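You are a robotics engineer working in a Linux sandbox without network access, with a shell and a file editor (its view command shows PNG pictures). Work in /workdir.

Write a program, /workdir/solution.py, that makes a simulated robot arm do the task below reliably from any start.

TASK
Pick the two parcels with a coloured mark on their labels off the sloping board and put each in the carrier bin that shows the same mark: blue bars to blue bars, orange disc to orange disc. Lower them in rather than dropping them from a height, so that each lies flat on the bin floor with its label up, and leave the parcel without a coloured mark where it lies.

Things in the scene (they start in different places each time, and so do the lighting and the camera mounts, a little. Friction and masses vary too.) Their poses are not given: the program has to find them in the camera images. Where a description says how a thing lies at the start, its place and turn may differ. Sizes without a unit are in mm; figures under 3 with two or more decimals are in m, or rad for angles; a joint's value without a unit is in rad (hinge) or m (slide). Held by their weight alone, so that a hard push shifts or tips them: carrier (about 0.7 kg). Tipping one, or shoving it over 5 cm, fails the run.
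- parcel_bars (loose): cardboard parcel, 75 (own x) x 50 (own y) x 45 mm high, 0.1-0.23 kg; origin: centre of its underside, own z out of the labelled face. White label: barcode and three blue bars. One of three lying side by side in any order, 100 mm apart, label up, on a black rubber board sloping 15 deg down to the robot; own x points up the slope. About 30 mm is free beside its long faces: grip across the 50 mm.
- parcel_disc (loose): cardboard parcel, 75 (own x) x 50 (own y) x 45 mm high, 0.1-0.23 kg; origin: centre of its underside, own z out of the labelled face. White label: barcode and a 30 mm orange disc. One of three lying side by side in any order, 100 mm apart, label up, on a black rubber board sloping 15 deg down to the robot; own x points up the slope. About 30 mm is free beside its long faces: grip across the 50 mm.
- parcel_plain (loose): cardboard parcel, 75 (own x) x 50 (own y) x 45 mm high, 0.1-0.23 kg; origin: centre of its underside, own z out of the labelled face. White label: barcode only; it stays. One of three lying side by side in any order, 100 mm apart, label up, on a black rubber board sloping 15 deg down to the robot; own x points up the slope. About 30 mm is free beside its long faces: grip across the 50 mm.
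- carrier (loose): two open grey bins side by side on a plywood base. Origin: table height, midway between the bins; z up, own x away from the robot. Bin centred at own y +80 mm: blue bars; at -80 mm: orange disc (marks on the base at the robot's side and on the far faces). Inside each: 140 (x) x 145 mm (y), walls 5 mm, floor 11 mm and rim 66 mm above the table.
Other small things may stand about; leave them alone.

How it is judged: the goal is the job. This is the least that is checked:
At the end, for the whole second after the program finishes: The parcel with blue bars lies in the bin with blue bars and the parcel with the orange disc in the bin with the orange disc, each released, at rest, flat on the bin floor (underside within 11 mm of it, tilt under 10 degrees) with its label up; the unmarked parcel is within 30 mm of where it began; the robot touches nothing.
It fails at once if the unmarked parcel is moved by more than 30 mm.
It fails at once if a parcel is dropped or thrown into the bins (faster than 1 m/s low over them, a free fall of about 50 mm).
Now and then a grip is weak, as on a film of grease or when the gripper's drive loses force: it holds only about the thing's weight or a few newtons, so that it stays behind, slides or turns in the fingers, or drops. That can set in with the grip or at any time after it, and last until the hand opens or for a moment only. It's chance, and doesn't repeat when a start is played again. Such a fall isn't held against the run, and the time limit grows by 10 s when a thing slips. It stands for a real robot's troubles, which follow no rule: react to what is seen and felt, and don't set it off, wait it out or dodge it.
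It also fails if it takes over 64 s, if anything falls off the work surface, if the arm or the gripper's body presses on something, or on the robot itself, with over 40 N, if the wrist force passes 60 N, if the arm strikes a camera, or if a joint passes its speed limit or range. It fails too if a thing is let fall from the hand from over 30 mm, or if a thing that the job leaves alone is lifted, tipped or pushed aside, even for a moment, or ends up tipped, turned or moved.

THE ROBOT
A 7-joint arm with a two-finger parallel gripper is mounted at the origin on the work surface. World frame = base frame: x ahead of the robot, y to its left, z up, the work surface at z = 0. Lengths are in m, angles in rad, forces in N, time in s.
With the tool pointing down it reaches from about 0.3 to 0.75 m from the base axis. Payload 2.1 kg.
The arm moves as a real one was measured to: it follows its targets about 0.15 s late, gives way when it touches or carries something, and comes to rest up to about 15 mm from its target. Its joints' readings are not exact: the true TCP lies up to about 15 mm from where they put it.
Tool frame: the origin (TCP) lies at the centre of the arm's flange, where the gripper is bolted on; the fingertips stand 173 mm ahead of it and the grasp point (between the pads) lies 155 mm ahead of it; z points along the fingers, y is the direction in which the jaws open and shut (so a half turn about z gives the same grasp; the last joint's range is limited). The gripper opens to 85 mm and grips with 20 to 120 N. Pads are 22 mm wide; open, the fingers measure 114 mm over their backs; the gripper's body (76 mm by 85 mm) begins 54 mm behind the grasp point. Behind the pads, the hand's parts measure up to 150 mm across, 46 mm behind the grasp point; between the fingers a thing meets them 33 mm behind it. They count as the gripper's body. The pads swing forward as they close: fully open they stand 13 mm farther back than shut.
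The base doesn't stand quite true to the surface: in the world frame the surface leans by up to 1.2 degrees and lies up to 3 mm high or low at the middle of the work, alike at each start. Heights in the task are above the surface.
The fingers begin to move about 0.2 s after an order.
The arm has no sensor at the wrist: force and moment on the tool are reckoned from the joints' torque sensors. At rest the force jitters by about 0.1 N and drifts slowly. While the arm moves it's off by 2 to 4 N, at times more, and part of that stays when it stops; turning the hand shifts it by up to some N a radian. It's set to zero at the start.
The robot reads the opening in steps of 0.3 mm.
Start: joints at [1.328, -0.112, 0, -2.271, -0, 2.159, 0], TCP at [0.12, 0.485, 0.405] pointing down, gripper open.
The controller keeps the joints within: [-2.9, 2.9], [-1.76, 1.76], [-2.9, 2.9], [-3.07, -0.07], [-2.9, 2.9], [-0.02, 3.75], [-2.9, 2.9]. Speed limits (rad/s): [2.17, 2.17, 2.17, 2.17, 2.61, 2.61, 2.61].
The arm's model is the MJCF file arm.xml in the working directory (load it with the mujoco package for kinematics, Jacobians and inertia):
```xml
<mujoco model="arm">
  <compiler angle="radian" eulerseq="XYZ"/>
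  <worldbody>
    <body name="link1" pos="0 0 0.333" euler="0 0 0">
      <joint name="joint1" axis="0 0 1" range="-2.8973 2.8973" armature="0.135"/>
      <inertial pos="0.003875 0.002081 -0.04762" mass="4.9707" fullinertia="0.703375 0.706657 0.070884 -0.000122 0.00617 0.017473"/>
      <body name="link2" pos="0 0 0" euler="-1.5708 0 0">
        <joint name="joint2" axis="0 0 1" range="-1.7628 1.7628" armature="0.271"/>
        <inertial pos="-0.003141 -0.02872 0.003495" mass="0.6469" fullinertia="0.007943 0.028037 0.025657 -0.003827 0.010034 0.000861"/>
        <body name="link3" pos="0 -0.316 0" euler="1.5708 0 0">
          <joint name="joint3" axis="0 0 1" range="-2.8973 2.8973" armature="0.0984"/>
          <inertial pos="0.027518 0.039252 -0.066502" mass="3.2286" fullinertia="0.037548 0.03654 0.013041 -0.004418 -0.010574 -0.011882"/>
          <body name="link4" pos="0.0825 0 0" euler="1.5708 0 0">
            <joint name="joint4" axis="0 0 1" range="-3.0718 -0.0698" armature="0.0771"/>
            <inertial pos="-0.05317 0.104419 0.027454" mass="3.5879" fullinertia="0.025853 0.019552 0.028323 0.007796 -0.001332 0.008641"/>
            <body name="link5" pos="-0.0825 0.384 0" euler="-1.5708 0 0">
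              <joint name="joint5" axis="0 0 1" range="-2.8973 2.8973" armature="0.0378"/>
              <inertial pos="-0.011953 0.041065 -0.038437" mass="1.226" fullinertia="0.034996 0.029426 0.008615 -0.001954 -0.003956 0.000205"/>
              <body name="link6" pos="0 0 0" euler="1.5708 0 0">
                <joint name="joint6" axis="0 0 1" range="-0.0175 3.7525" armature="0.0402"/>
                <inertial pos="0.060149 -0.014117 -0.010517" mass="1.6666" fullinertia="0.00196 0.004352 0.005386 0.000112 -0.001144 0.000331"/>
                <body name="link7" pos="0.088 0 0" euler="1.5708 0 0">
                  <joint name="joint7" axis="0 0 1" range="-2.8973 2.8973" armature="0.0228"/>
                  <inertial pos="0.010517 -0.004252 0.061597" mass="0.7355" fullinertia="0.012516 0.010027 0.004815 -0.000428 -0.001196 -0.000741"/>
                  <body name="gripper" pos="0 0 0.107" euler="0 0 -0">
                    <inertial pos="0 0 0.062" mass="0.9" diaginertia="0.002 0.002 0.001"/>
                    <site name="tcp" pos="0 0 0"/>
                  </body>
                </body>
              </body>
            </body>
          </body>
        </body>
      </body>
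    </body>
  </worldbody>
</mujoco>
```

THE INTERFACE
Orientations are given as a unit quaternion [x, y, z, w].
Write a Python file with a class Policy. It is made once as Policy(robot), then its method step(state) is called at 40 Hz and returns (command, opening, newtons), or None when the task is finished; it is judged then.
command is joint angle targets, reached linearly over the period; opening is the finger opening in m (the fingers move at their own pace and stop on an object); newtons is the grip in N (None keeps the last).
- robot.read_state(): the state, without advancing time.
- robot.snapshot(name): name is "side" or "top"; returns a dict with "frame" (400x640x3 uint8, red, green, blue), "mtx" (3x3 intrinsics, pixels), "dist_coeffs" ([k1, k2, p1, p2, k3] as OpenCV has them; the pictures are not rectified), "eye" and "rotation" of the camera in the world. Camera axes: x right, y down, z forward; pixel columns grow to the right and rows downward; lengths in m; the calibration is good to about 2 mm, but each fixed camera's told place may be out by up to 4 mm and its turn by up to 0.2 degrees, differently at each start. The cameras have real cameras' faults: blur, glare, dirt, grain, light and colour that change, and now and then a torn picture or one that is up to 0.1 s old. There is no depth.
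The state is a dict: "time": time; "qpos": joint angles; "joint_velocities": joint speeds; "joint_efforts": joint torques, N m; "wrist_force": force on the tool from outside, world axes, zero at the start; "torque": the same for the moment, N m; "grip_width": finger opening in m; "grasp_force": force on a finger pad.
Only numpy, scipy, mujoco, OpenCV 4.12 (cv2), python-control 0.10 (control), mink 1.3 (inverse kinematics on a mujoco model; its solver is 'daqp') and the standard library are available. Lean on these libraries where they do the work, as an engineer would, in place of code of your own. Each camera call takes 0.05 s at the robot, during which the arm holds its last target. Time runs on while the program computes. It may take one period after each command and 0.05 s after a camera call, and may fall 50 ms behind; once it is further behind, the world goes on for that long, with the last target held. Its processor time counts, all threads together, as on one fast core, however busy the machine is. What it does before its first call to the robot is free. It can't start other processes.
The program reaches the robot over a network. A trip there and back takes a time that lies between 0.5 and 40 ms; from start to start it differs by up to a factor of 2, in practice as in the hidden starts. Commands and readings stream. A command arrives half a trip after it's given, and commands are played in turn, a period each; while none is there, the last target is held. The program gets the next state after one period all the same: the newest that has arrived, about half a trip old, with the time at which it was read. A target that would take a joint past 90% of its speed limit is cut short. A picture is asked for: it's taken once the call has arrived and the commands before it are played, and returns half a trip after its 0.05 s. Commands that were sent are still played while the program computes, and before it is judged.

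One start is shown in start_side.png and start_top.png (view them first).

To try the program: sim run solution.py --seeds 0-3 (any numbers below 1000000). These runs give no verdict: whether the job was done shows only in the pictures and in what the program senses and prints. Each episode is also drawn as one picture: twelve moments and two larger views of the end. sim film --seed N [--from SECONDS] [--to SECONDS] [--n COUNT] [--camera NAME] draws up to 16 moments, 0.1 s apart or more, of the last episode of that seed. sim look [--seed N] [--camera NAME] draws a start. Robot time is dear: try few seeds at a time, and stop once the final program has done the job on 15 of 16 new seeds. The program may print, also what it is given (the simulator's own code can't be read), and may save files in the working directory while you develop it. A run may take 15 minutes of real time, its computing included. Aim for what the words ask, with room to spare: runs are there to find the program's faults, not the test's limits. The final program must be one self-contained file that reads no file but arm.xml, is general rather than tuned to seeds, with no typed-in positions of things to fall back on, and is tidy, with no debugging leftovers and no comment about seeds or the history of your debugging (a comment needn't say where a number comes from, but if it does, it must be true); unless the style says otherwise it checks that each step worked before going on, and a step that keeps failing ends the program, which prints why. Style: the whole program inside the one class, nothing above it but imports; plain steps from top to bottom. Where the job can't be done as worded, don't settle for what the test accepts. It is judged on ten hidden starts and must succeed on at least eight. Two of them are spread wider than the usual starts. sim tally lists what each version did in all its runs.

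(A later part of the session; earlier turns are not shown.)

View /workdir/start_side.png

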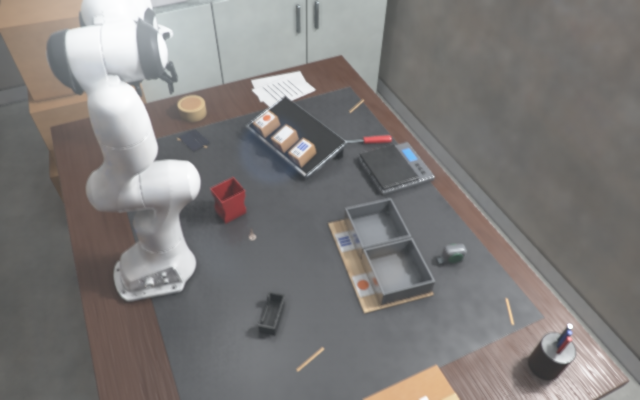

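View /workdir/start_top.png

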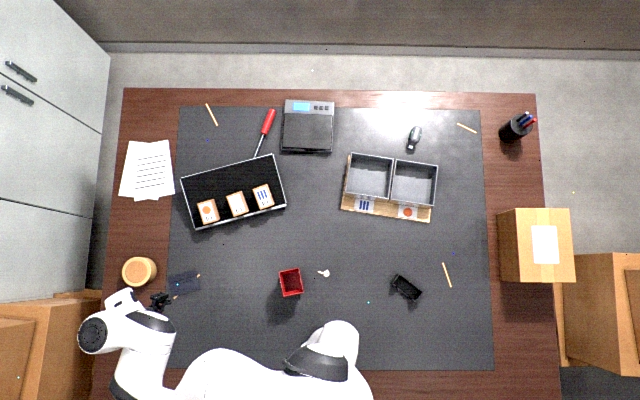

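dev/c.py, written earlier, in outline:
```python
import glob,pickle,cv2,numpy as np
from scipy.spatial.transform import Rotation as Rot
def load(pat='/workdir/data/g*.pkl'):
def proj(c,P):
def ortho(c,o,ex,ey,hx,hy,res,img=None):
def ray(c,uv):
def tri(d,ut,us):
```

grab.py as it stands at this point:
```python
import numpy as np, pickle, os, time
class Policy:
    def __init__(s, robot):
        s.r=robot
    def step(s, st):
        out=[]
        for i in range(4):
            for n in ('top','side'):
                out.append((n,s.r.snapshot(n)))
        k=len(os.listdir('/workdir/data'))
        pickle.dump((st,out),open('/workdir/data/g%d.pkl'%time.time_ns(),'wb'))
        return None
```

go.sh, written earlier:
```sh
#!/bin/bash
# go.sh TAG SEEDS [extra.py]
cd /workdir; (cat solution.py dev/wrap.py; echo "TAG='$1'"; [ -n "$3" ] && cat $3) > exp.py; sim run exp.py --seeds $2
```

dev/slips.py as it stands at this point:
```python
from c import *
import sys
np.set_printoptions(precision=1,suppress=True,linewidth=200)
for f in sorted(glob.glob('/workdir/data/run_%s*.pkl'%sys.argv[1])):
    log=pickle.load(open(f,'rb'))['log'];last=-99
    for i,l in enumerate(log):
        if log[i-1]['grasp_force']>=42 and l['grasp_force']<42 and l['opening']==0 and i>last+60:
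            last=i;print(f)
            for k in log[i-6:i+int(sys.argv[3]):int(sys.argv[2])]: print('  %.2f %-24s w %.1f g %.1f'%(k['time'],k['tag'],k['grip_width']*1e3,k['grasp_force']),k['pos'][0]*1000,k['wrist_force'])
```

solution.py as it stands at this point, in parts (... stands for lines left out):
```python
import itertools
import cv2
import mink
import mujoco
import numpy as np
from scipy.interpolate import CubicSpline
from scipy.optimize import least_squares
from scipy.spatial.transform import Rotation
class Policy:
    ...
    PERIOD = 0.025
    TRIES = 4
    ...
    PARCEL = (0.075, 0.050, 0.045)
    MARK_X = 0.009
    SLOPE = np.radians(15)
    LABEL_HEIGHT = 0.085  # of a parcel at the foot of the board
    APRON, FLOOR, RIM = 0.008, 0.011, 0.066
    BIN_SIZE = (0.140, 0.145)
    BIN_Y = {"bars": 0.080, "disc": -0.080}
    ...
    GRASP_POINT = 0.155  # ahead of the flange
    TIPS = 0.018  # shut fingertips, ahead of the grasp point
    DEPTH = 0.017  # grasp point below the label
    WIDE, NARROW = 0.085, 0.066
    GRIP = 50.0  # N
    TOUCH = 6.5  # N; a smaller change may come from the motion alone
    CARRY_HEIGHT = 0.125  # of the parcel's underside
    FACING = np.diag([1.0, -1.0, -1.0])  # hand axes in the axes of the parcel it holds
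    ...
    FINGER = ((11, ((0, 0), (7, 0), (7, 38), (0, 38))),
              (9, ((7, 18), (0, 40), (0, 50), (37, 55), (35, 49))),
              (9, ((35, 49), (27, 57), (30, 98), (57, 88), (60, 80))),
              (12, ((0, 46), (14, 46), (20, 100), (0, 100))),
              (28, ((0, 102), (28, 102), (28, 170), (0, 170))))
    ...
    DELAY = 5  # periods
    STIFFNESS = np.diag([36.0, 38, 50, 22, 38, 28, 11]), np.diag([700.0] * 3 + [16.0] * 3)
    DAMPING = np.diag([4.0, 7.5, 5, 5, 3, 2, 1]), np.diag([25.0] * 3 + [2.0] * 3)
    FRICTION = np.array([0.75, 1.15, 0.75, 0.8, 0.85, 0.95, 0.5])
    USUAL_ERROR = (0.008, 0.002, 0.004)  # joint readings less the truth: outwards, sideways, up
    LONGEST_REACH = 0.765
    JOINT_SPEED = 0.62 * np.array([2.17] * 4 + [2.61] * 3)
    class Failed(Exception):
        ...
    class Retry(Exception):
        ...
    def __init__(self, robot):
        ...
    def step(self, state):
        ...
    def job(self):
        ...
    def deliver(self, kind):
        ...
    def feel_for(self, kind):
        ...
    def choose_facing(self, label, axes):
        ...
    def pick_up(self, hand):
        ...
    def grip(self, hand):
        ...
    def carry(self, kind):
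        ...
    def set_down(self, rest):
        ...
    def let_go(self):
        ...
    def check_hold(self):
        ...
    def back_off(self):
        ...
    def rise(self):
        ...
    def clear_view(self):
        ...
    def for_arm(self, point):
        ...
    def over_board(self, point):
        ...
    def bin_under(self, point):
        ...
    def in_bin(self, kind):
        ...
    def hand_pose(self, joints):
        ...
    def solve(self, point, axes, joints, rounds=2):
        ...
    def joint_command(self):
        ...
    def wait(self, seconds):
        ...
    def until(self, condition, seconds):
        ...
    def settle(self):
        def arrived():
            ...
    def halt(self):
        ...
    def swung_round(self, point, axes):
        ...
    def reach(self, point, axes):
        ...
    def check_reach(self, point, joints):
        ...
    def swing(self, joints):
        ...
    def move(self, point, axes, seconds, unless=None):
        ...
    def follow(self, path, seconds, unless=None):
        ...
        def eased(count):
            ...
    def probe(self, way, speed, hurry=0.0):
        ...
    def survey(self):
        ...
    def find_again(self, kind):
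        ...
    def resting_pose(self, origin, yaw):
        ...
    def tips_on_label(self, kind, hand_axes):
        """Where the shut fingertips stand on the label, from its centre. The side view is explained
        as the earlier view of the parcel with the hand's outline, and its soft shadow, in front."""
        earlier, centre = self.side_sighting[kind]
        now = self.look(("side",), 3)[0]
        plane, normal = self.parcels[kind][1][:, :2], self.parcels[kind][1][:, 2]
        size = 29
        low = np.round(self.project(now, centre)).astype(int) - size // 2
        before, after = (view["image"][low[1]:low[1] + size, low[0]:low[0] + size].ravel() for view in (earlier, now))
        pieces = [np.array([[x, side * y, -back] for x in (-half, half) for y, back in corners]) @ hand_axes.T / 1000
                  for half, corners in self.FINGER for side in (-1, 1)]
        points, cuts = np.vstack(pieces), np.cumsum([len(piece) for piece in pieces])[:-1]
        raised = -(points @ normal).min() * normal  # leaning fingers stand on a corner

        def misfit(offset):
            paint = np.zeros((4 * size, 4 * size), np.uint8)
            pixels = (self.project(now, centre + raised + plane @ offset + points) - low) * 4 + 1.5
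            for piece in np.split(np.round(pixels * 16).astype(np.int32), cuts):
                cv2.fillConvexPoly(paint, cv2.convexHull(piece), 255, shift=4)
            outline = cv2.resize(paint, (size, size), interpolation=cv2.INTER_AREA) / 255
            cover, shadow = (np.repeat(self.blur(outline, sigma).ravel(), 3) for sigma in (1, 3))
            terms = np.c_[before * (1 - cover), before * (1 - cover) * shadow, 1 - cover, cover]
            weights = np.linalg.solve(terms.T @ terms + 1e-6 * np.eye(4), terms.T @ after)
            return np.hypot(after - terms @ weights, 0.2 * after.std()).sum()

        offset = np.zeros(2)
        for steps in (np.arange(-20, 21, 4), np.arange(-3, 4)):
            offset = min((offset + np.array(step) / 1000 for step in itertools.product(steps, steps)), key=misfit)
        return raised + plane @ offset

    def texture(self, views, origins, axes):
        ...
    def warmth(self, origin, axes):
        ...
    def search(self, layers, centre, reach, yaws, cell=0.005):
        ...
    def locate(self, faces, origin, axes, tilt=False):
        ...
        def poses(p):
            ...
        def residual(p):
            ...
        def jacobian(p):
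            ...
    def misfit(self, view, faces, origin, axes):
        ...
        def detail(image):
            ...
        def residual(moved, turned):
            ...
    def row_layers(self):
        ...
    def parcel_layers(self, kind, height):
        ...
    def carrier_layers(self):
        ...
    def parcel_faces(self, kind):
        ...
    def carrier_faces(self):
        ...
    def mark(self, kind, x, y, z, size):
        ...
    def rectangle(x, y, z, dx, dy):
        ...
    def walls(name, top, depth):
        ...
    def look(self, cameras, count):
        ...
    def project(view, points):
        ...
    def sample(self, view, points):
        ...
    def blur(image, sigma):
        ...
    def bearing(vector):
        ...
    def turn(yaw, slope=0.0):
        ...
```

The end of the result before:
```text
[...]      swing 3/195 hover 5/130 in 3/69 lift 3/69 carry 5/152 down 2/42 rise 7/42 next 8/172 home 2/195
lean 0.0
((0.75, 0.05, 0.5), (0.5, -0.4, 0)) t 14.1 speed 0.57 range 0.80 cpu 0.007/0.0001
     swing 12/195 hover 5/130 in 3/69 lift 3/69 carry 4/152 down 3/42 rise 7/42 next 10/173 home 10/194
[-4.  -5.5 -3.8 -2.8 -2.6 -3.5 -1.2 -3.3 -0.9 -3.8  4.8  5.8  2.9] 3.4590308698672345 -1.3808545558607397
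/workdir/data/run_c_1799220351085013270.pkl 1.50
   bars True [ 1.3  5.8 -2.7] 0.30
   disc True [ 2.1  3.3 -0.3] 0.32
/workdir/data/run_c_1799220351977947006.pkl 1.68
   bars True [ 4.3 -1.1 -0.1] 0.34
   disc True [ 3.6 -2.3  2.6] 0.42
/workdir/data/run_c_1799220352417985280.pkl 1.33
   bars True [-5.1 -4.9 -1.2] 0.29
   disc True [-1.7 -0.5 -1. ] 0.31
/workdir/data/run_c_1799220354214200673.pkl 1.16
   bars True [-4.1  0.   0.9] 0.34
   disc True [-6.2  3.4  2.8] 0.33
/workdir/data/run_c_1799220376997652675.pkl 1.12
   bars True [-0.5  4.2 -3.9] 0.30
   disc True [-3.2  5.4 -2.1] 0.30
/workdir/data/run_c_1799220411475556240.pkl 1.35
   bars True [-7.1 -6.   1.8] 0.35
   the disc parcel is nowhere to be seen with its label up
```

```bash
cd /workdir; cat > dev/drop.py <<'E'
_frac=np.random.default_rng().uniform(.1,1.0)
def hook(s,out):
    l=s._log[-1]
    if len(s._tips)==1 and l['tag'].startswith(('carry','set_down')):
        s._n=getattr(s,'_n',0)+1
        if s._n>_frac*80:
            if not hasattr(s,'_d'): s._d=1;print('DROP',l['time'],l['pos'][0])
            if s.holding: return out[0],.06,out[2]
    return out
E
cat > dev/lean.py <<'E'
def _cf(s,label,axes):
    return axes@s.FACING@s.turn(0,np.radians(15)),np.radians(15)
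Policy.choose_facing=_cf
E
dev/go.sh d 30-33 dev/drop.py; dev/go.sh e 6-7 dev/lean.py
```

```text
seed 30: ran (17.17 s, 3.38 s of it while the program computed)
  peaks (forces smoothed over 0.04 s; joint_speed as a share of its limit): {'wrist_N': 13.3, 'joint_speed': 0.41}
  printed:
    t 5.3 bars fk [8.6 3.6 2.8] seen [0. 4. 0.]
    DROP 9.8167 [0.36134185 0.37872101 0.15805767]
    The bars parcel: it is not squarely between the fingers; looking again.
    Stopped: the bars parcel is nowhere to be seen with its label up
    /workdir/data/run_d_1799220931801352946.pkl
seed 31: ran (23.63 s, 3.51 s of it while the program computed)
  peaks (forces smoothed over 0.04 s; joint_speed as a share of its limit): {'wrist_N': 10.6, 'joint_speed': 0.62}
  printed:
    t 6.3 bars fk [ 7.9 -2.9 13.8] seen [8. 2. 0.]
    The grip is weak; putting the parcel back to grip it anew.
    DROP 15.5667 [ 0.5549153  -0.05185108  0.16248799]
    The bars parcel: it is not squarely between the fingers; looking again.
    Stopped: the bars parcel is nowhere to be seen with its label up
    /workdir/data/run_d_1799220941143416519.pkl
seed 32: ran (33.55 s, 2.38 s of it while the program computed)
  peaks (forces smoothed over 0.04 s; joint_speed as a share of its limit): {'wrist_N': 12.71, 'joint_speed': 0.62}
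  printed:
    t 5.8 bars fk [ 8.9 -1.6  6.5] seen [7. 7. 0.]
    DROP 11.6583 [0.47347014 0.34814596 0.1554319 ]
    The bars parcel: it is not squarely between the fingers; looking again.
    t 14.6 found bars rel bin [  4. -29.   2.] tilt 5 match 0.91
    t 19.9 disc fk [ 0.6 -7.8  8.6] seen [-1. -1.  0.]
    t 30.9 found bars rel bin [  4. -29.   2.] tilt 5 match 0.90
    t 30.9 found disc rel bin [ 2. -2.  1.] tilt 1 match 0.96
    Done: both parcels lie label up in their bins.
    /workdir/data/run_d_1799220944678922769.pkl
seed 33: ran (18.83 s, 3.81 s of it while the program computed)
  peaks (forces smoothed over 0.04 s; joint_speed as a share of its limit): {'wrist_N': 14.33, 'joint_speed': 0.61}
  printed:
    t 5.8 bars fk [ 9.  -1.   7.7] seen [ 3. -4.  0.]
    DROP 10.3667 [ 0.49487554 -0.10762755  0.16104173]
    The bars parcel: it is not squarely between the fingers; looking again.
    Stopped: the bars parcel is nowhere to be seen with its label up
    /workdir/data/run_d_1799220934289289648.pkl
seed 30 drawn, picture: /workdir/pics/film_37_30.png
seed 31 drawn, picture: /workdir/pics/film_37_31.png
seed 32 drawn, picture: /workdir/pics/film_37_32.png
seed 33 drawn, picture: /workdir/pics/film_37_33.png
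4 run
seed 6: ran (32.9 s, 2.06 s of it while the program computed)
  peaks (forces smoothed over 0.04 s; joint_speed as a share of its limit): {'wrist_N': 12.85, 'joint_speed': 0.63}
  printed:
    t 5.7 bars fk [-0.6  8.4 -0.7] seen [11.  -6.   2.9]
    t 18.5 disc fk [-17.5  13.3  -0.7] seen [-18.    2.    2.9]
    t 30.4 found bars rel bin [15. 14.  2.] tilt 2 match 0.81
    t 30.4 found disc rel bin [4. 1. 3.] tilt 3 match 0.89
    Done: both parcels lie label up in their bins.
    /workdir/data/run_e_1799220984033669443.pkl
seed 7: ran (33.17 s, 2.03 s of it while the program computed)
  peaks (forces smoothed over 0.04 s; joint_speed as a share of its limit): {'wrist_N': 11.76, 'joint_speed': 0.63}
  printed:
    t 6.0 bars fk [4.4 2.  0.8] seen [-6.   2.   2.8]
    t 19.3 disc fk [ 4.1 -4.9  0.9] seen [-3.  -1.   2.8]
    t 30.7 found bars rel bin [ 2. -0.  0.] tilt 3 match 0.87
    t 30.7 found disc rel bin [-1. -1.  2.] tilt 3 match 0.85
    Done: both parcels lie label up in their bins.
    /workdir/data/run_e_1799220984268370329.pkl
seed 6 drawn, picture: /workdir/pics/film_39_6.png
seed 7 drawn, picture: /workdir/pics/film_39_7.png
2 run
```

```bash
cd /workdir/dev; python tipdata.py | grep '_[de]_'; python -c "
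from c import *
R=[]
for f in sorted(glob.glob('/workdir/data/run_d*')):
    D=pickle.load(open(f,'rb'));v=D['pics'][-1][1]
    R.append(np.hstack([v[0]['image'][70:310,140:500],v[1]['image'][70:310,190:550]]).astype(np.float32))
save('/tmp/b.png',cv2.resize(np.vstack(R),None,fx=2,fy=2,interpolation=cv2.INTER_CUBIC))"; cp /tmp/a.png /tmp/tips.png; python -c "
import cv2;a=cv2.imread('/tmp/tips.png');cv2.imwrite('/tmp/tips.png',a[-720:])"
```

View /tmp/b.png

View /tmp/tips.png

```text
_d_1799220931801352946.pkl bars fk 3.6 seen 4.0 truth -0.1 atgrip -4.0 m 0.35
_d_1799220934289289648.pkl bars fk -1.0 seen -4.0 truth 2.9 atgrip 6.6 m -0.95
_d_1799220941143416519.pkl bars fk -2.9 seen 2.0 truth 3.7 atgrip 2.1 m -0.48
_d_1799220944678922769.pkl bars fk -1.6 seen 7.0 truth 6.4 atgrip -0.9 m 0.55
_d_1799220944678922769.pkl disc fk -7.8 seen -1.0 truth 2.3 atgrip 3.2 m -0.33
_e_1799220984033669443.pkl bars fk 8.4 seen -6.0 truth -1.5 atgrip 4.3 m -0.62
_e_1799220984033669443.pkl disc fk 13.3 seen 2.0 truth 1.8 atgrip -0.0 m 0.00
_e_1799220984268370329.pkl bars fk 2.0 seen 2.0 truth 0.6 atgrip -1.3 m 0.48
_e_1799220984268370329.pkl disc fk -4.9 seen -1.0 truth -1.0 atgrip -0.0 m 0.00
```

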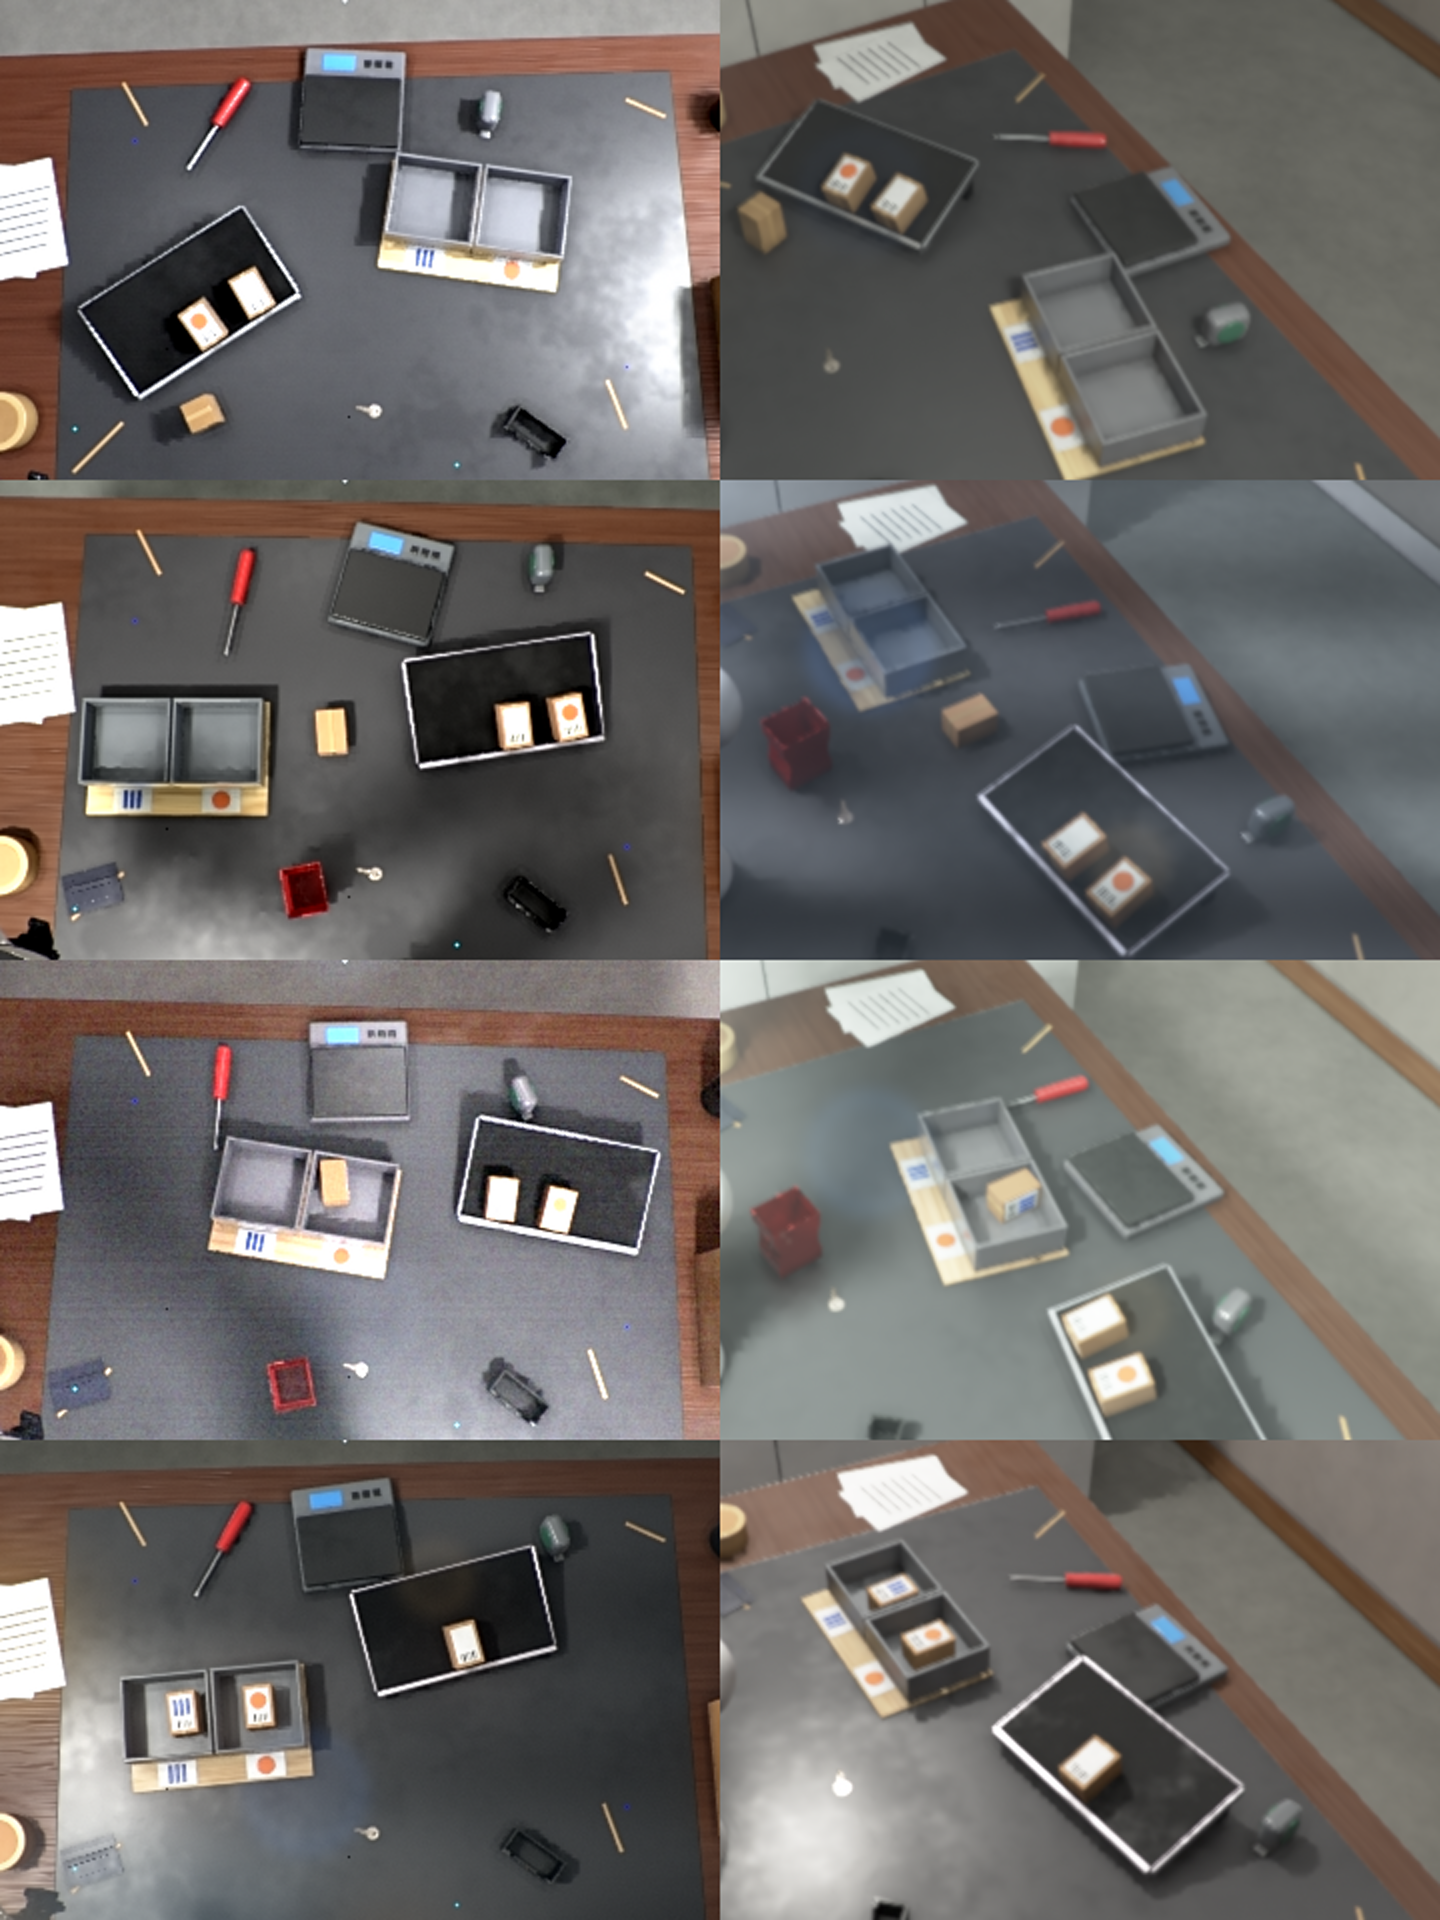

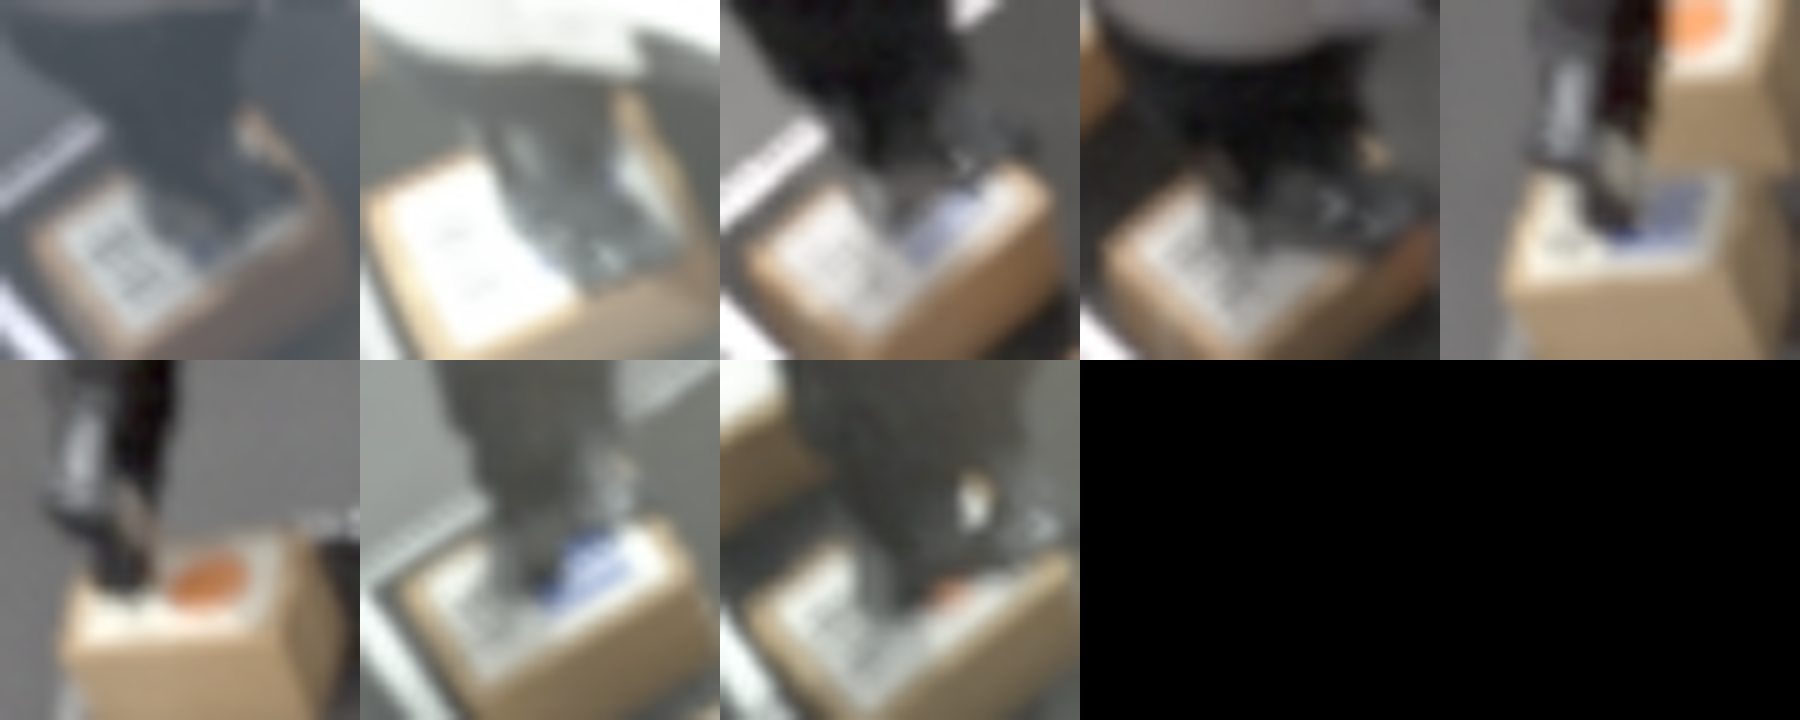

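```bash
cd /workdir/dev; cat > tv2.py <<'E'
exec(open('tf.py').read().split('class P(')[0])
import inspect,textwrap,solution
src=textwrap.dedent(inspect.getsource(Policy.tips_on_label)).replace("        return np.hypot","        DBG[:]=[before,after,terms@weights]\n        return np.hypot").replace("    return raised","    g=np.arange(-20,21,2)/1000;C=np.array([[misfit(np.array([-a,-b])) for b in g] for a in g]);misfit(offset);OUT.append((list(DBG),C))\n    return raised")
solution.DBG=[];solution.OUT=[];exec(src,solution.__dict__)
class P(Policy):
    tips_on_label=solution.tips_on_label
    def look(s,c,n): return s.nxt
p=P(Rb())
for s in samples(sys.argv[1]):
    p.nxt=[s['after']];p.parcels[s['kind']]=s['pose'];p.side_sighting[s['kind']]=(s['before'],s['seen']);print(p.tips_on_label(s['kind'],s['ax'])@s['pose'][1]*1e3,s['truth']*1e3)
R=[]
for D,C in solution.OUT:
    C=np.clip((C/C.min()-1)*600,0,255);R.append(np.hstack([d.reshape(29,29,3) for d in D]+[cv2.resize(np.dstack([C]*3),(29,29))]))
R+=[R[0]*0]*(len(R)%2)
save('/tmp/a.png',cv2.resize(np.vstack([np.hstack(R[i:i+2]) for i in range(0,len(R),2)]).astype(np.float32),None,fx=8,fy=8,interpolation=cv2.INTER_CUBIC))
E
python tv2.py '[de]*'; cat > ev.py <<'E'
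from c import *
import sys
n=0
for f in sorted(glob.glob('/workdir/data/run_%s*.pkl'%sys.argv[1])):
    log=pickle.load(open(f,'rb'))['log'];t0=None
    for i,l in enumerate(log):
        if l['opening']>0: t0=None
        elif t0 is None and l['grasp_force']>48 and l['grip_width']>.04: t0=l['time'];n+=1;seen=False
        elif t0 is not None and not seen and l['grasp_force']<46:
            seen=True;W=[k for k in log[i:i+20] if k['opening']==0]
            print(f[-28:],'+%.2f'%(l['time']-t0),l['tag'],'z %.0f'%(l['pos'][0][2]*1e3),'g',[round(k['grasp_force']) for k in W[::3]],'w',[round(k['grip_width']*1e3) for k in W[::3]])
print(n,'grips')
E
python ev.py '[a-e]'
```

View /tmp/a.png

```text
[0. 4. 0.] -0.09200884593094572
[ 3. -4.  0.] 2.9081424408326337
[8. 2. 0.] 3.6750608500499835
[7. 7. 0.] 6.390114501670223
[-1. -1.  0.] 2.3353022139711994
[11.  -6.   2.9] -1.540908540281786
[-18.    2.    2.9] 1.8449630209828003
[-6.   2.   2.8] 0.6466316624516941
[-3.  -1.   2.8] -0.9751963115297968
un_a_1799219811633702983.pkl +0.28 carry/move z 75 g [39, 32, 31, 31, 31, 31, 31] w [49, 50, 50, 50, 50, 50, 50]
un_b_1799219967536922021.pkl +2.43 set_down/probe z 143 g [20, 0, 0, 0, 0, 0, 0] w [50, 59, 56, 46, 34, 23, 12]
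un_b_1799219970889360771.pkl +2.00 carry/move z 152 g [18, 0, 0, 0, 0, 0, 0] w [50, 59, 60, 60, 60, 49, 38]
un_b_1799219971089356139.pkl +1.78 carry/move z 151 g [24, 0, 0, 0, 0, 0, 0] w [50, 59, 60, 60, 60, 49, 38]
un_b_1799219971848582264.pkl +2.35 carry/move z 151 g [20, 0, 0, 0, 0, 0, 0] w [50, 59, 60, 60, 60, 49, 38]
un_b_1799219987713284718.pkl +1.75 carry/move z 150 g [25, 0, 0, 0, 0, 0, 0] w [50, 59, 60, 60, 60, 49, 38]
un_b_1799219990880491539.pkl +2.58 carry/move z 145 g [17, 0, 0, 0, 0, 0, 0] w [50, 59, 60, 60, 60, 49, 38]
un_c_1799220354214200673.pkl +0.20 pick_up/move z 77 g [39, 14, 13, 13, 13, 12, 13] w [49, 50, 50, 50, 50, 50, 50]
un_c_1799220411475556240.pkl +1.00 pick_up/move z 147 g [39, 13, 11, 6, 0, 0, 0] w [49, 50, 50, 50, 42, 30, 18]
un_c_1799220411475556240.pkl +0.30 pick_up/move z 70 g [22, 9, 8, 7, 6, 8, 9] w [50, 50, 50, 50, 50, 50, 50]
un_d_1799220931801352946.pkl +1.73 carry/move/follow z 157 g [0, 0, 0, 0, 0, 0, 0] w [52, 60, 60, 60, 58, 47, 36]
un_d_1799220934289289648.pkl +1.75 carry/move/follow z 160 g [25, 0, 0, 0, 0, 0, 0] w [50, 59, 60, 60, 60, 49, 38]
un_d_1799220941143416519.pkl +0.22 pick_up/move/follow z 78 g [22, 9, 9, 8, 8, 8, 8] w [50, 50, 50, 50, 50, 50, 50]
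un_d_1799220941143416519.pkl +2.78 carry/move/follow z 162 g [20, 0, 0, 0, 0, 0, 0] w [50, 59, 60, 60, 60, 49, 38]
un_d_1799220944678922769.pkl +3.08 set_down/probe z 156 g [0, 0, 0, 0, 0, 0, 0] w [52, 60, 60, 60, 58, 47, 36]
41 grips
```

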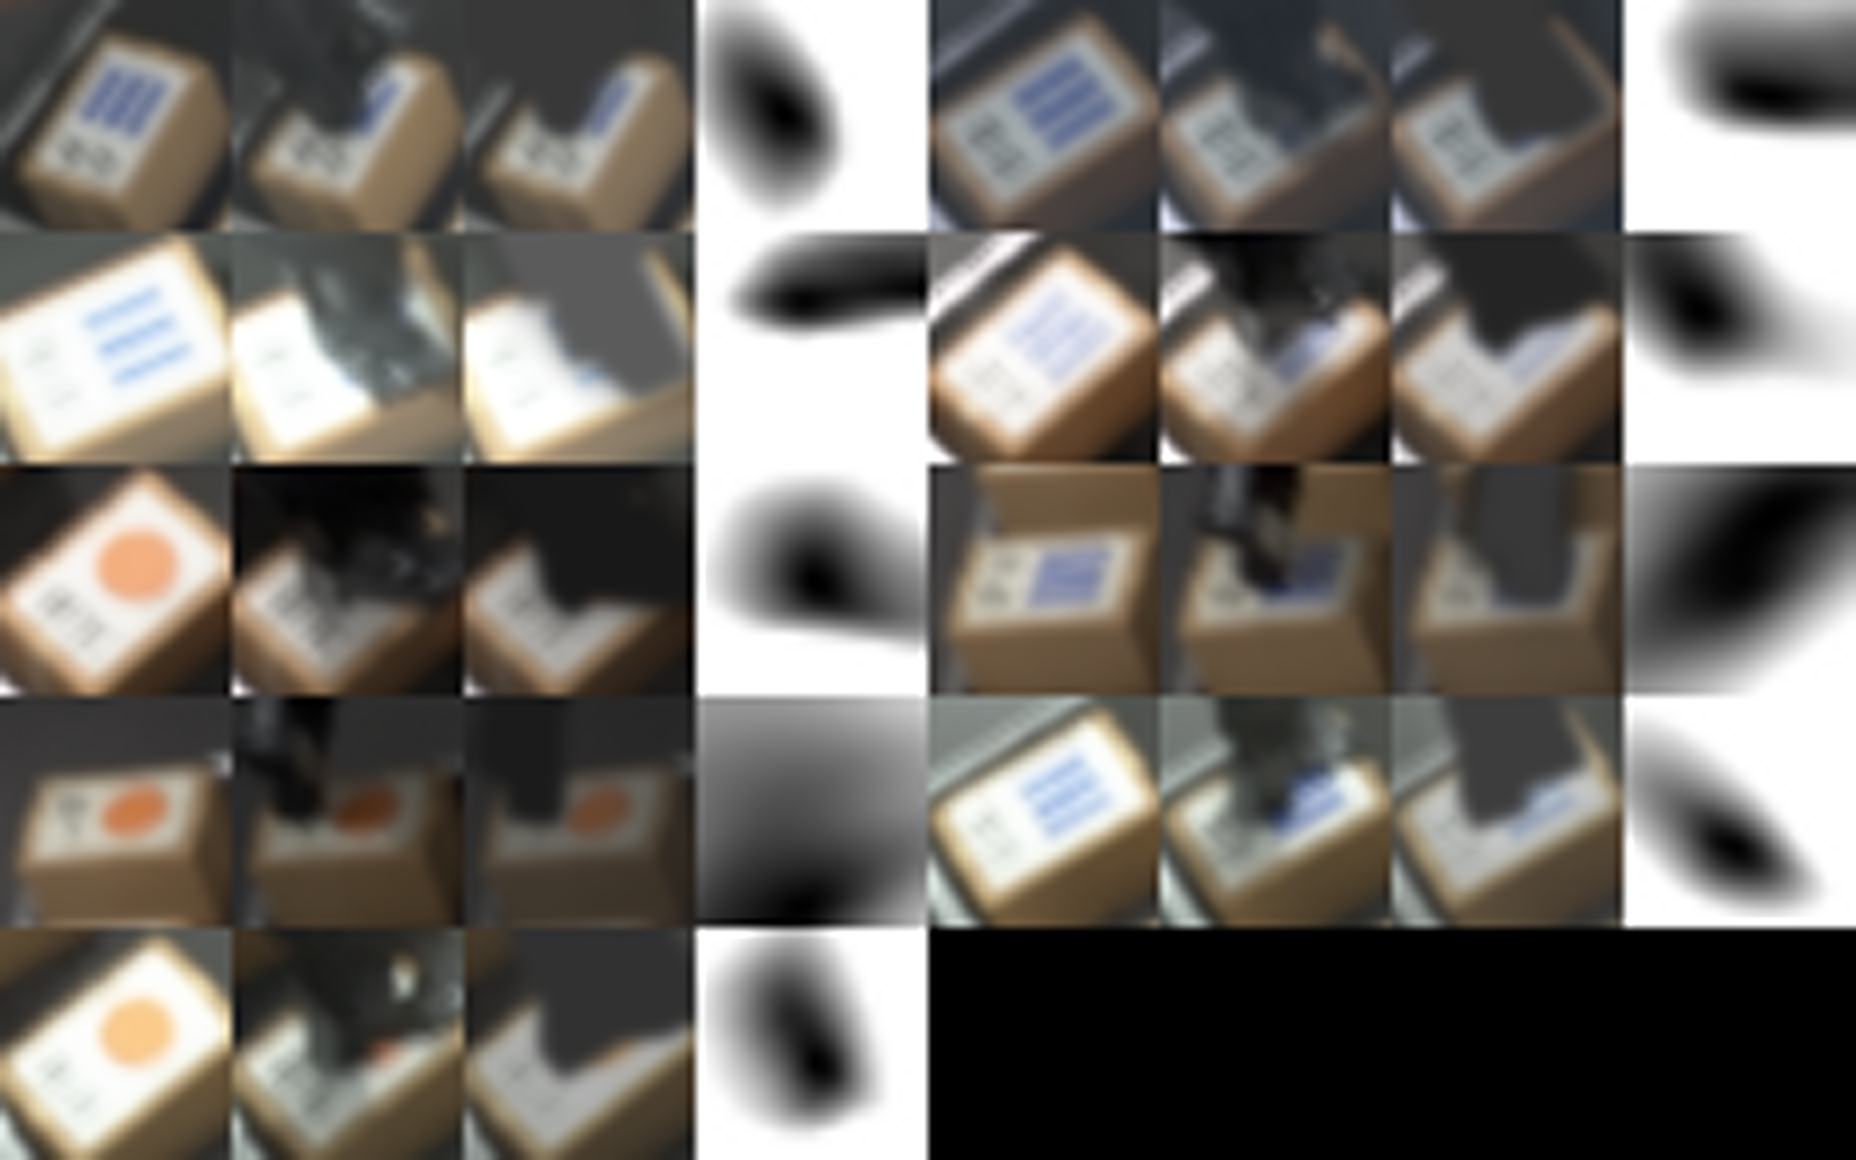

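```bash
cd /workdir/dev; cat > tv3.py <<'E'
exec(open('tf.py').read().split('class P(')[0])
import inspect,textwrap,solution
base=textwrap.dedent(inspect.getsource(Policy.tips_on_label))
S=samples('*')
for name,terms in (('base',''),('sq',', before**2/255*(1-cover)'),('grad',', before*(1-cover)*U, before*(1-cover)*V'),('both',', before**2/255*(1-cover), before*(1-cover)*U, before*(1-cover)*V')):
  for sig in (1e9,.05,.035):
    src=base.replace(", 1 - cover, cover]",", 1 - cover, cover"+terms+"]").replace("np.eye(4)","np.eye(terms.shape[1])").replace("after.std()).sum()","after.std()).sum()*(1+np.sum((offset-EXP)**2)/%g**2)"%sig)
    g=np.linspace(-1,1,29);solution.U=np.repeat(np.tile(g,29),3);solution.V=np.repeat(g,87);exec(src,solution.__dict__)
    class P(Policy):
        tips_on_label=solution.tips_on_label
        def look(s,c,n): return s.nxt
    p=P(Rb());E=[];X=[]
    for s in S:
        solution.EXP=((s['tips']-p.for_arm(s['pose'][0]))@s['pose'][1])[:2]
        p.nxt=[s['after']];p.parcels[s['kind']]=s['pose'];p.side_sighting[s['kind']]=(s['before'],s['seen']);r=p.tips_on_label(s['kind'],s['ax'])@s['pose'][1];E.append((r[1]-s['truth'])*1e3);X.append((s['f'],(r[0]-solution.EXP[0])*1e3))
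    E=np.array(E);dx=np.array([a[1]-b[1] for a,b in zip(X,X[1:]) if a[0]==b[0]])
    print(name,sig,len(E),'y mean %.1f sd %.1f max %.1f'%(E.mean(),E.std(),abs(E).max()),'x pair rms %.1f max %.1f'%(np.sqrt(np.mean(dx**2)),abs(dx).max()))
E
OMP_NUM_THREADS=1 python tv3.py
```

```text
base 1000000000.0 38 y mean -0.7 sd 3.4 max 6.9 x pair rms 4.0 max 12.8
base 0.05 38 y mean -0.2 sd 3.2 max 6.9 x pair rms 1.9 max 3.6
base 0.035 38 y mean -0.1 sd 3.2 max 5.9 x pair rms 1.5 max 2.8
sq 1000000000.0 38 y mean -0.4 sd 3.6 max 6.9 x pair rms 3.4 max 8.8
sq 0.05 38 y mean -0.2 sd 3.4 max 6.9 x pair rms 1.7 max 3.7
sq 0.035 38 y mean -0.1 sd 3.3 max 6.5 x pair rms 1.6 max 3.7
grad 1000000000.0 38 y mean 0.0 sd 3.1 max 5.9 x pair rms 1.4 max 2.8
grad 0.05 38 y mean 0.1 sd 3.0 max 5.9 x pair rms 1.4 max 2.8
grad 0.035 38 y mean 0.1 sd 2.9 max 5.5 x pair rms 1.4 max 2.8
both 1000000000.0 38 y mean 0.1 sd 3.3 max 6.7 x pair rms 1.5 max 2.8
both 0.05 38 y mean 0.3 sd 3.1 max 5.9 x pair rms 1.4 max 2.8
both 0.035 38 y mean 0.1 sd 3.1 max 5.7 x pair rms 1.4 max 2.8
```

```bash
cd /workdir; python - <<'E'
s=open('solution.py').read()
def rep(a,b):
    global s
    assert s.count(a)==1,a
    s=s.replace(a,b)
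rep('''            terms = np.c_[before * (1 - cover), before * (1 - cover) * shadow, 1 - cover, cover]
''','''            bare = before * (1 - cover)
            terms = np.c_[bare, bare * shadow, bare * row, bare * column, 1 - cover, cover]
''')
rep("np.eye(4)","np.eye(6)")
rep('''stand on a corner
''','''stand on a corner
        row, column, _ = np.indices((size, size, 3)).reshape(3, -1) / size - 0.5
''')
rep("with the hand's outline, and its soft shadow, in front.","in uneven light, with the hand's outline and shadow in front.")
open('solution.py','w').write(s)
E
cat > dev/table.py <<'E'
_carry=Policy.carry
def _c(s,kind):
    if hasattr(s,'_d'): return (yield from _carry(s,kind))
    s._d=1;r=np.random.default_rng()
    b=s.board[0]+s.board[1][:,0]*.04;p=(b+s.carrier[0])/2;p[0]=min(b[0],s.carrier[0][0])-.05
    A=s.turn(r.uniform(-1.3,1.3))@s.FACING;print('PUT',p.round(2),np.degrees(s.bearing(A[:,0])).round())
    yield from s.move(np.r_[p[:2],.16],A,1.5)
    yield from s.move(np.r_[p[:2],.055],A,1.)
    s.opening=.062
    yield from s.wait(.6)
Policy.carry=_c
E
dev/go.sh f 0-0 dev/table.py;  dev/go.sh f 14-15 dev/table.py; sim run grab.py --seeds 100-129 | tail -1
cat > dev/ts.py <<'E'
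exec(open('tf.py').read().split('class P(')[0])
class P(Policy):
    def look(s,c,n): return s.nxt
    def search(s,*a):
        r=super().search(*a);s.sc.append((r[0][0],max([x for x,xy,_ in r if np.linalg.norm(xy-r[0][1])>.05]+[0])));return r
IM=[]
for i,d in enumerate(load()):
    p=P(Rb());p.sc=[];p.nxt=[dict(c,image=c['img'],axes=c['R']) for c in d.values()]
    try:p.survey()
    except p.Failed as e: print(i,e,p.sc);continue
    c,A=p.board;w=sorted(p.warmth(c+A[:,1]*y,A) for y in(-.1,0,.1))
    print(i,'%.2f/%.2f %.2f/%.2f'%(*p.sc[0],*p.sc[1]),'warm %.3f %.3f'%tuple(np.diff(w)),'r',[round(np.hypot(*p.parcels[k][0][:2]),2).item() for k in p.BIN_Y],[round(np.hypot(*(p.carrier[0]+p.carrier[1][:,1]*y)[:2]),2).item() for y in(.08,-.08)],'yaw %.0f %.0f'%(np.degrees(p.bearing(A[:,0])),np.degrees(p.bearing(p.carrier[1][:,0]))))
    g=np.array([[[x,y,0] for y in np.linspace(.03,-.03,50)] for x in np.linspace(.042,-.042,70)]);v=p.views[1]
    row=[p.sample(v,p.side_sighting[k][1]+g@p.parcels[k][1].T) for k in p.BIN_Y]
    g=np.array([[[x,y,.066] for y in np.linspace(.17,-.17,140)] for x in np.linspace(.085,-.085,70)]);row.append(p.sample(p.views[0],p.carrier[0]+g@p.carrier[1].T))
    IM.append(np.pad(np.hstack(row),((0,5),(0,8),(0,0))))
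IM+=[IM[0]*0]*(-len(IM)%6);save('/tmp/a.png',np.vstack([np.hstack(IM[i:i+6]) for i in range(0,len(IM),6)]))
E
cd dev; OMP_NUM_THREADS=1 python ts.py
```

View /tmp/a.png

```text
seed 0: ran (20.74 s, 3.64 s of it while the program computed)
  peaks (forces smoothed over 0.04 s; joint_speed as a share of its limit): {'wrist_N': 11.51, 'joint_speed': 0.62}
  printed:
    t 5.7 bars fk [5.4 7.2 6.2] seen [2. 4. 0.]
    PUT [ 0.46 -0.    0.05] 35.0
    The bars parcel: it is not squarely between the fingers; looking again.
    Stopped: the bars parcel is nowhere to be seen with its label up
    /workdir/data/run_f_1799221087818328567.pkl
seed 0 drawn, picture: /workdir/pics/film_40_0.png
1 run
seed 14: ran (51.89 s, 2.17 s of it while the program computed)
  peaks (forces smoothed over 0.04 s; joint_speed as a share of its limit): {'wrist_N': 11.15, 'joint_speed': 0.62}
  printed:
    t 6.2 bars fk [ 8.2 -2.6 10.4] seen [1. 2. 0.]
    The grip is weak; putting the parcel back to grip it anew.
    PUT [0.45 0.   0.04] 36.0
    The bars parcel: it is not squarely between the fingers; looking again.
    t 20.0 found bars rel bin [ -85. -390.   -6.] tilt 2 match 0.89
    t 25.6 bars fk [ 3.  -4.4  8.1] seen [-0.  4.  0.]
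    t 38.3 disc fk [ 7.4 -7.  10.3] seen [-1. -2.  0.]
    t 49.3 found bars rel bin [ 7. -2. -2.] tilt 1 match 0.90
    t 49.3 found disc rel bin [ 0. -0.  0.] tilt 2 match 0.92
    Done: both parcels lie label up in their bins.
    /workdir/data/run_f_1799221126518951610.pkl
seed 15: ran (49.28 s, 2.58 s of it while the program computed)
  peaks (forces smoothed over 0.04 s; joint_speed as a share of its limit): {'wrist_N': 11.99, 'joint_speed': 0.63}
  printed:
    t 5.5 bars fk [5.4 7.2 7.1] seen [-10.   4.   0.]
    PUT [ 0.46 -0.06  0.05] 36.0
    The bars parcel: it is not squarely between the fingers; looking again.
    t 16.1 found bars rel bin [-99. 238. -14.] tilt 2 match 0.93
    t 21.4 bars fk [  2.3 -12.5   8.4] seen [ 3. -2.  0.]
    t 33.9 disc fk [12.5  1.3  7.4] seen [ 2. -1.  0.]
    t 46.6 found bars rel bin [-1. -6. -0.] tilt 2 match 0.85
    t 46.6 found disc rel bin [-13.  -1.   0.] tilt 4 match 0.71
    Done: both parcels lie label up in their bins.
    /workdir/data/run_f_1799221123282298093.pkl
seed 14 drawn, picture: /workdir/pics/film_42_14.png
seed 15 drawn, picture: /workdir/pics/film_42_15.png
2 run
30 run
0 0.79/0.48 0.68/0.31 warm 0.085 0.244 r [0.55, 0.47] [0.62, 0.7] yaw -16 6
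1 0.83/0.52 0.60/0.32 warm 0.247 0.493 r [0.47, 0.53] [0.71, 0.63] yaw 20 -2
2 0.85/0.51 0.70/0.31 warm 0.208 0.433 r [0.57, 0.63] [0.67, 0.7] yaw 4 -11
3 0.87/0.53 0.61/0.30 warm 0.232 0.590 r [0.5, 0.59] [0.72, 0.62] yaw 8 -8
4 0.85/0.61 0.49/0.33 warm 0.176 0.704 r [0.54, 0.51] [0.52, 0.58] yaw 8 -8
5 0.85/0.52 0.49/0.34 warm 0.098 0.126 r [0.64, 0.52] [0.61, 0.51] yaw 8 -12
6 0.85/0.58 0.66/0.28 warm 0.193 0.437 r [0.42, 0.49] [0.61, 0.67] yaw -28 -4
7 0.91/0.52 0.71/0.26 warm 0.174 0.570 r [0.42, 0.48] [0.74, 0.69] yaw 0 9
8 0.86/0.54 0.69/0.29 warm 0.224 0.563 r [0.53, 0.55] [0.57, 0.64] yaw 20 -3
9 0.84/0.52 0.51/0.29 warm 0.057 0.165 r [0.51, 0.46] [0.68, 0.64] yaw 8 11
10 0.86/0.58 0.68/0.29 warm 0.242 0.349 r [0.69, 0.62] [0.49, 0.6] yaw -12 9
11 0.76/0.43 0.54/0.40 warm 0.094 0.242 r [0.46, 0.48] [0.61, 0.65] yaw 8 -9
12 0.86/0.55 0.61/0.33 warm 0.187 0.519 r [0.55, 0.5] [0.76, 0.66] yaw -4 -10
13 0.86/0.56 0.59/0.29 warm 0.203 0.584 r [0.5, 0.55] [0.65, 0.57] yaw 8 -12
14 0.92/0.53 0.66/0.29 warm 0.251 0.446 r [0.68, 0.64] [0.63, 0.56] yaw -8 6
15 0.88/0.54 0.66/0.28 warm 0.265 0.582 r [0.54, 0.62] [0.6, 0.69] yaw -12 -4
16 0.75/0.47 0.57/0.33 warm 0.156 0.436 r [0.6, 0.67] [0.52, 0.62] yaw -16 2
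17 0.88/0.58 0.65/0.29 warm 0.198 0.334 r [0.51, 0.53] [0.64, 0.59] yaw -16 -3
18 0.85/0.50 0.60/0.30 warm 0.238 0.301 r [0.59, 0.51] [0.66, 0.61] yaw 4 4
19 0.88/0.56 0.71/0.31 warm 0.135 0.411 r [0.51, 0.59] [0.64, 0.73] yaw 8 11
20 0.90/0.55 0.55/0.29 warm 0.199 0.564 r [0.54, 0.6] [0.65, 0.55] yaw 16 -8
21 0.79/0.49 0.65/0.30 warm 0.162 0.532 r [0.46, 0.6] [0.65, 0.7] yaw -20 -2
22 0.86/0.56 0.57/0.31 warm 0.234 0.467 r [0.45, 0.56] [0.52, 0.63] yaw 0 13
23 0.83/0.47 0.60/0.34 warm 0.114 0.280 r [0.53, 0.56] [0.64, 0.69] yaw -4 1
24 0.84/0.59 0.57/0.34 warm 0.115 0.264 r [0.68, 0.65] [0.65, 0.59] yaw -20 0
25 0.88/0.56 0.60/0.25 warm 0.257 0.499 r [0.44, 0.52] [0.45, 0.56] yaw 0 10
26 0.88/0.51 0.57/0.27 warm 0.219 0.583 r [0.55, 0.57] [0.6, 0.69] yaw 8 12
27 0.82/0.50 0.64/0.26 warm 0.146 0.417 r [0.62, 0.48] [0.73, 0.67] yaw 32 6
28 0.85/0.58 0.60/0.32 warm 0.143 0.343 r [0.44, 0.42] [0.58, 0.61] yaw 20 -8
29 0.87/0.43 0.66/0.29 warm 0.384 0.504 r [0.53, 0.47] [0.56, 0.49] yaw 4 1
30 0.83/0.49 0.65/0.30 warm 0.213 0.361 r [0.52, 0.63] [0.51, 0.59] yaw -8 -6
31 0.89/0.57 0.65/0.30 warm 0.359 0.621 r [0.61, 0.68] [0.56, 0.49] yaw 4 -2
32 0.91/0.55 0.70/0.29 warm 0.401 0.535 r [0.67, 0.54] [0.59, 0.65] yaw -24 -3
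33 0.84/0.57 0.54/0.30 warm 0.157 0.246 r [0.57, 0.53] [0.6, 0.69] yaw -4 1
34 0.85/0.59 0.52/0.37 warm 0.098 0.241 r [0.59, 0.59] [0.54, 0.5] yaw -28 11
35 0.88/0.53 0.48/0.28 warm 0.198 0.418 r [0.66, 0.6] [0.57, 0.62] yaw -8 -12
36 0.88/0.56 0.62/0.30 warm 0.253 0.562 r [0.62, 0.63] [0.57, 0.65] yaw 12 -3
37 0.85/0.51 0.61/0.33 warm 0.181 0.434 r [0.48, 0.43] [0.62, 0.67] yaw -16 -3
38 0.87/0.54 0.63/0.26 warm 0.298 0.420 r [0.59, 0.52] [0.6, 0.67] yaw -20 -11
39 0.88/0.57 0.65/0.29 warm 0.250 0.525 r [0.58, 0.62] [0.63, 0.54] yaw -12 -6
40 0.73/0.67 0.68/0.31 warm 0.172 0.358 r [0.68, 0.6] [0.52, 0.62] yaw -12 10
41 0.84/0.56 0.60/0.27 warm 0.089 0.370 r [0.53, 0.5] [0.62, 0.54] yaw -16 2
42 0.91/0.52 0.67/0.29 warm 0.169 0.362 r [0.55, 0.47] [0.47, 0.58] yaw 16 11
43 0.92/0.50 0.72/0.31 warm 0.353 0.661 r [0.6, 0.59] [0.46, 0.53] yaw 12 8
44 0.87/0.54 0.62/0.29 warm 0.127 0.389 r [0.5, 0.58] [0.69, 0.63] yaw 32 9
45 0.86/0.53 0.68/0.29 warm 0.165 0.281 r [0.53, 0.62] [0.6, 0.51] yaw 16 -4
```

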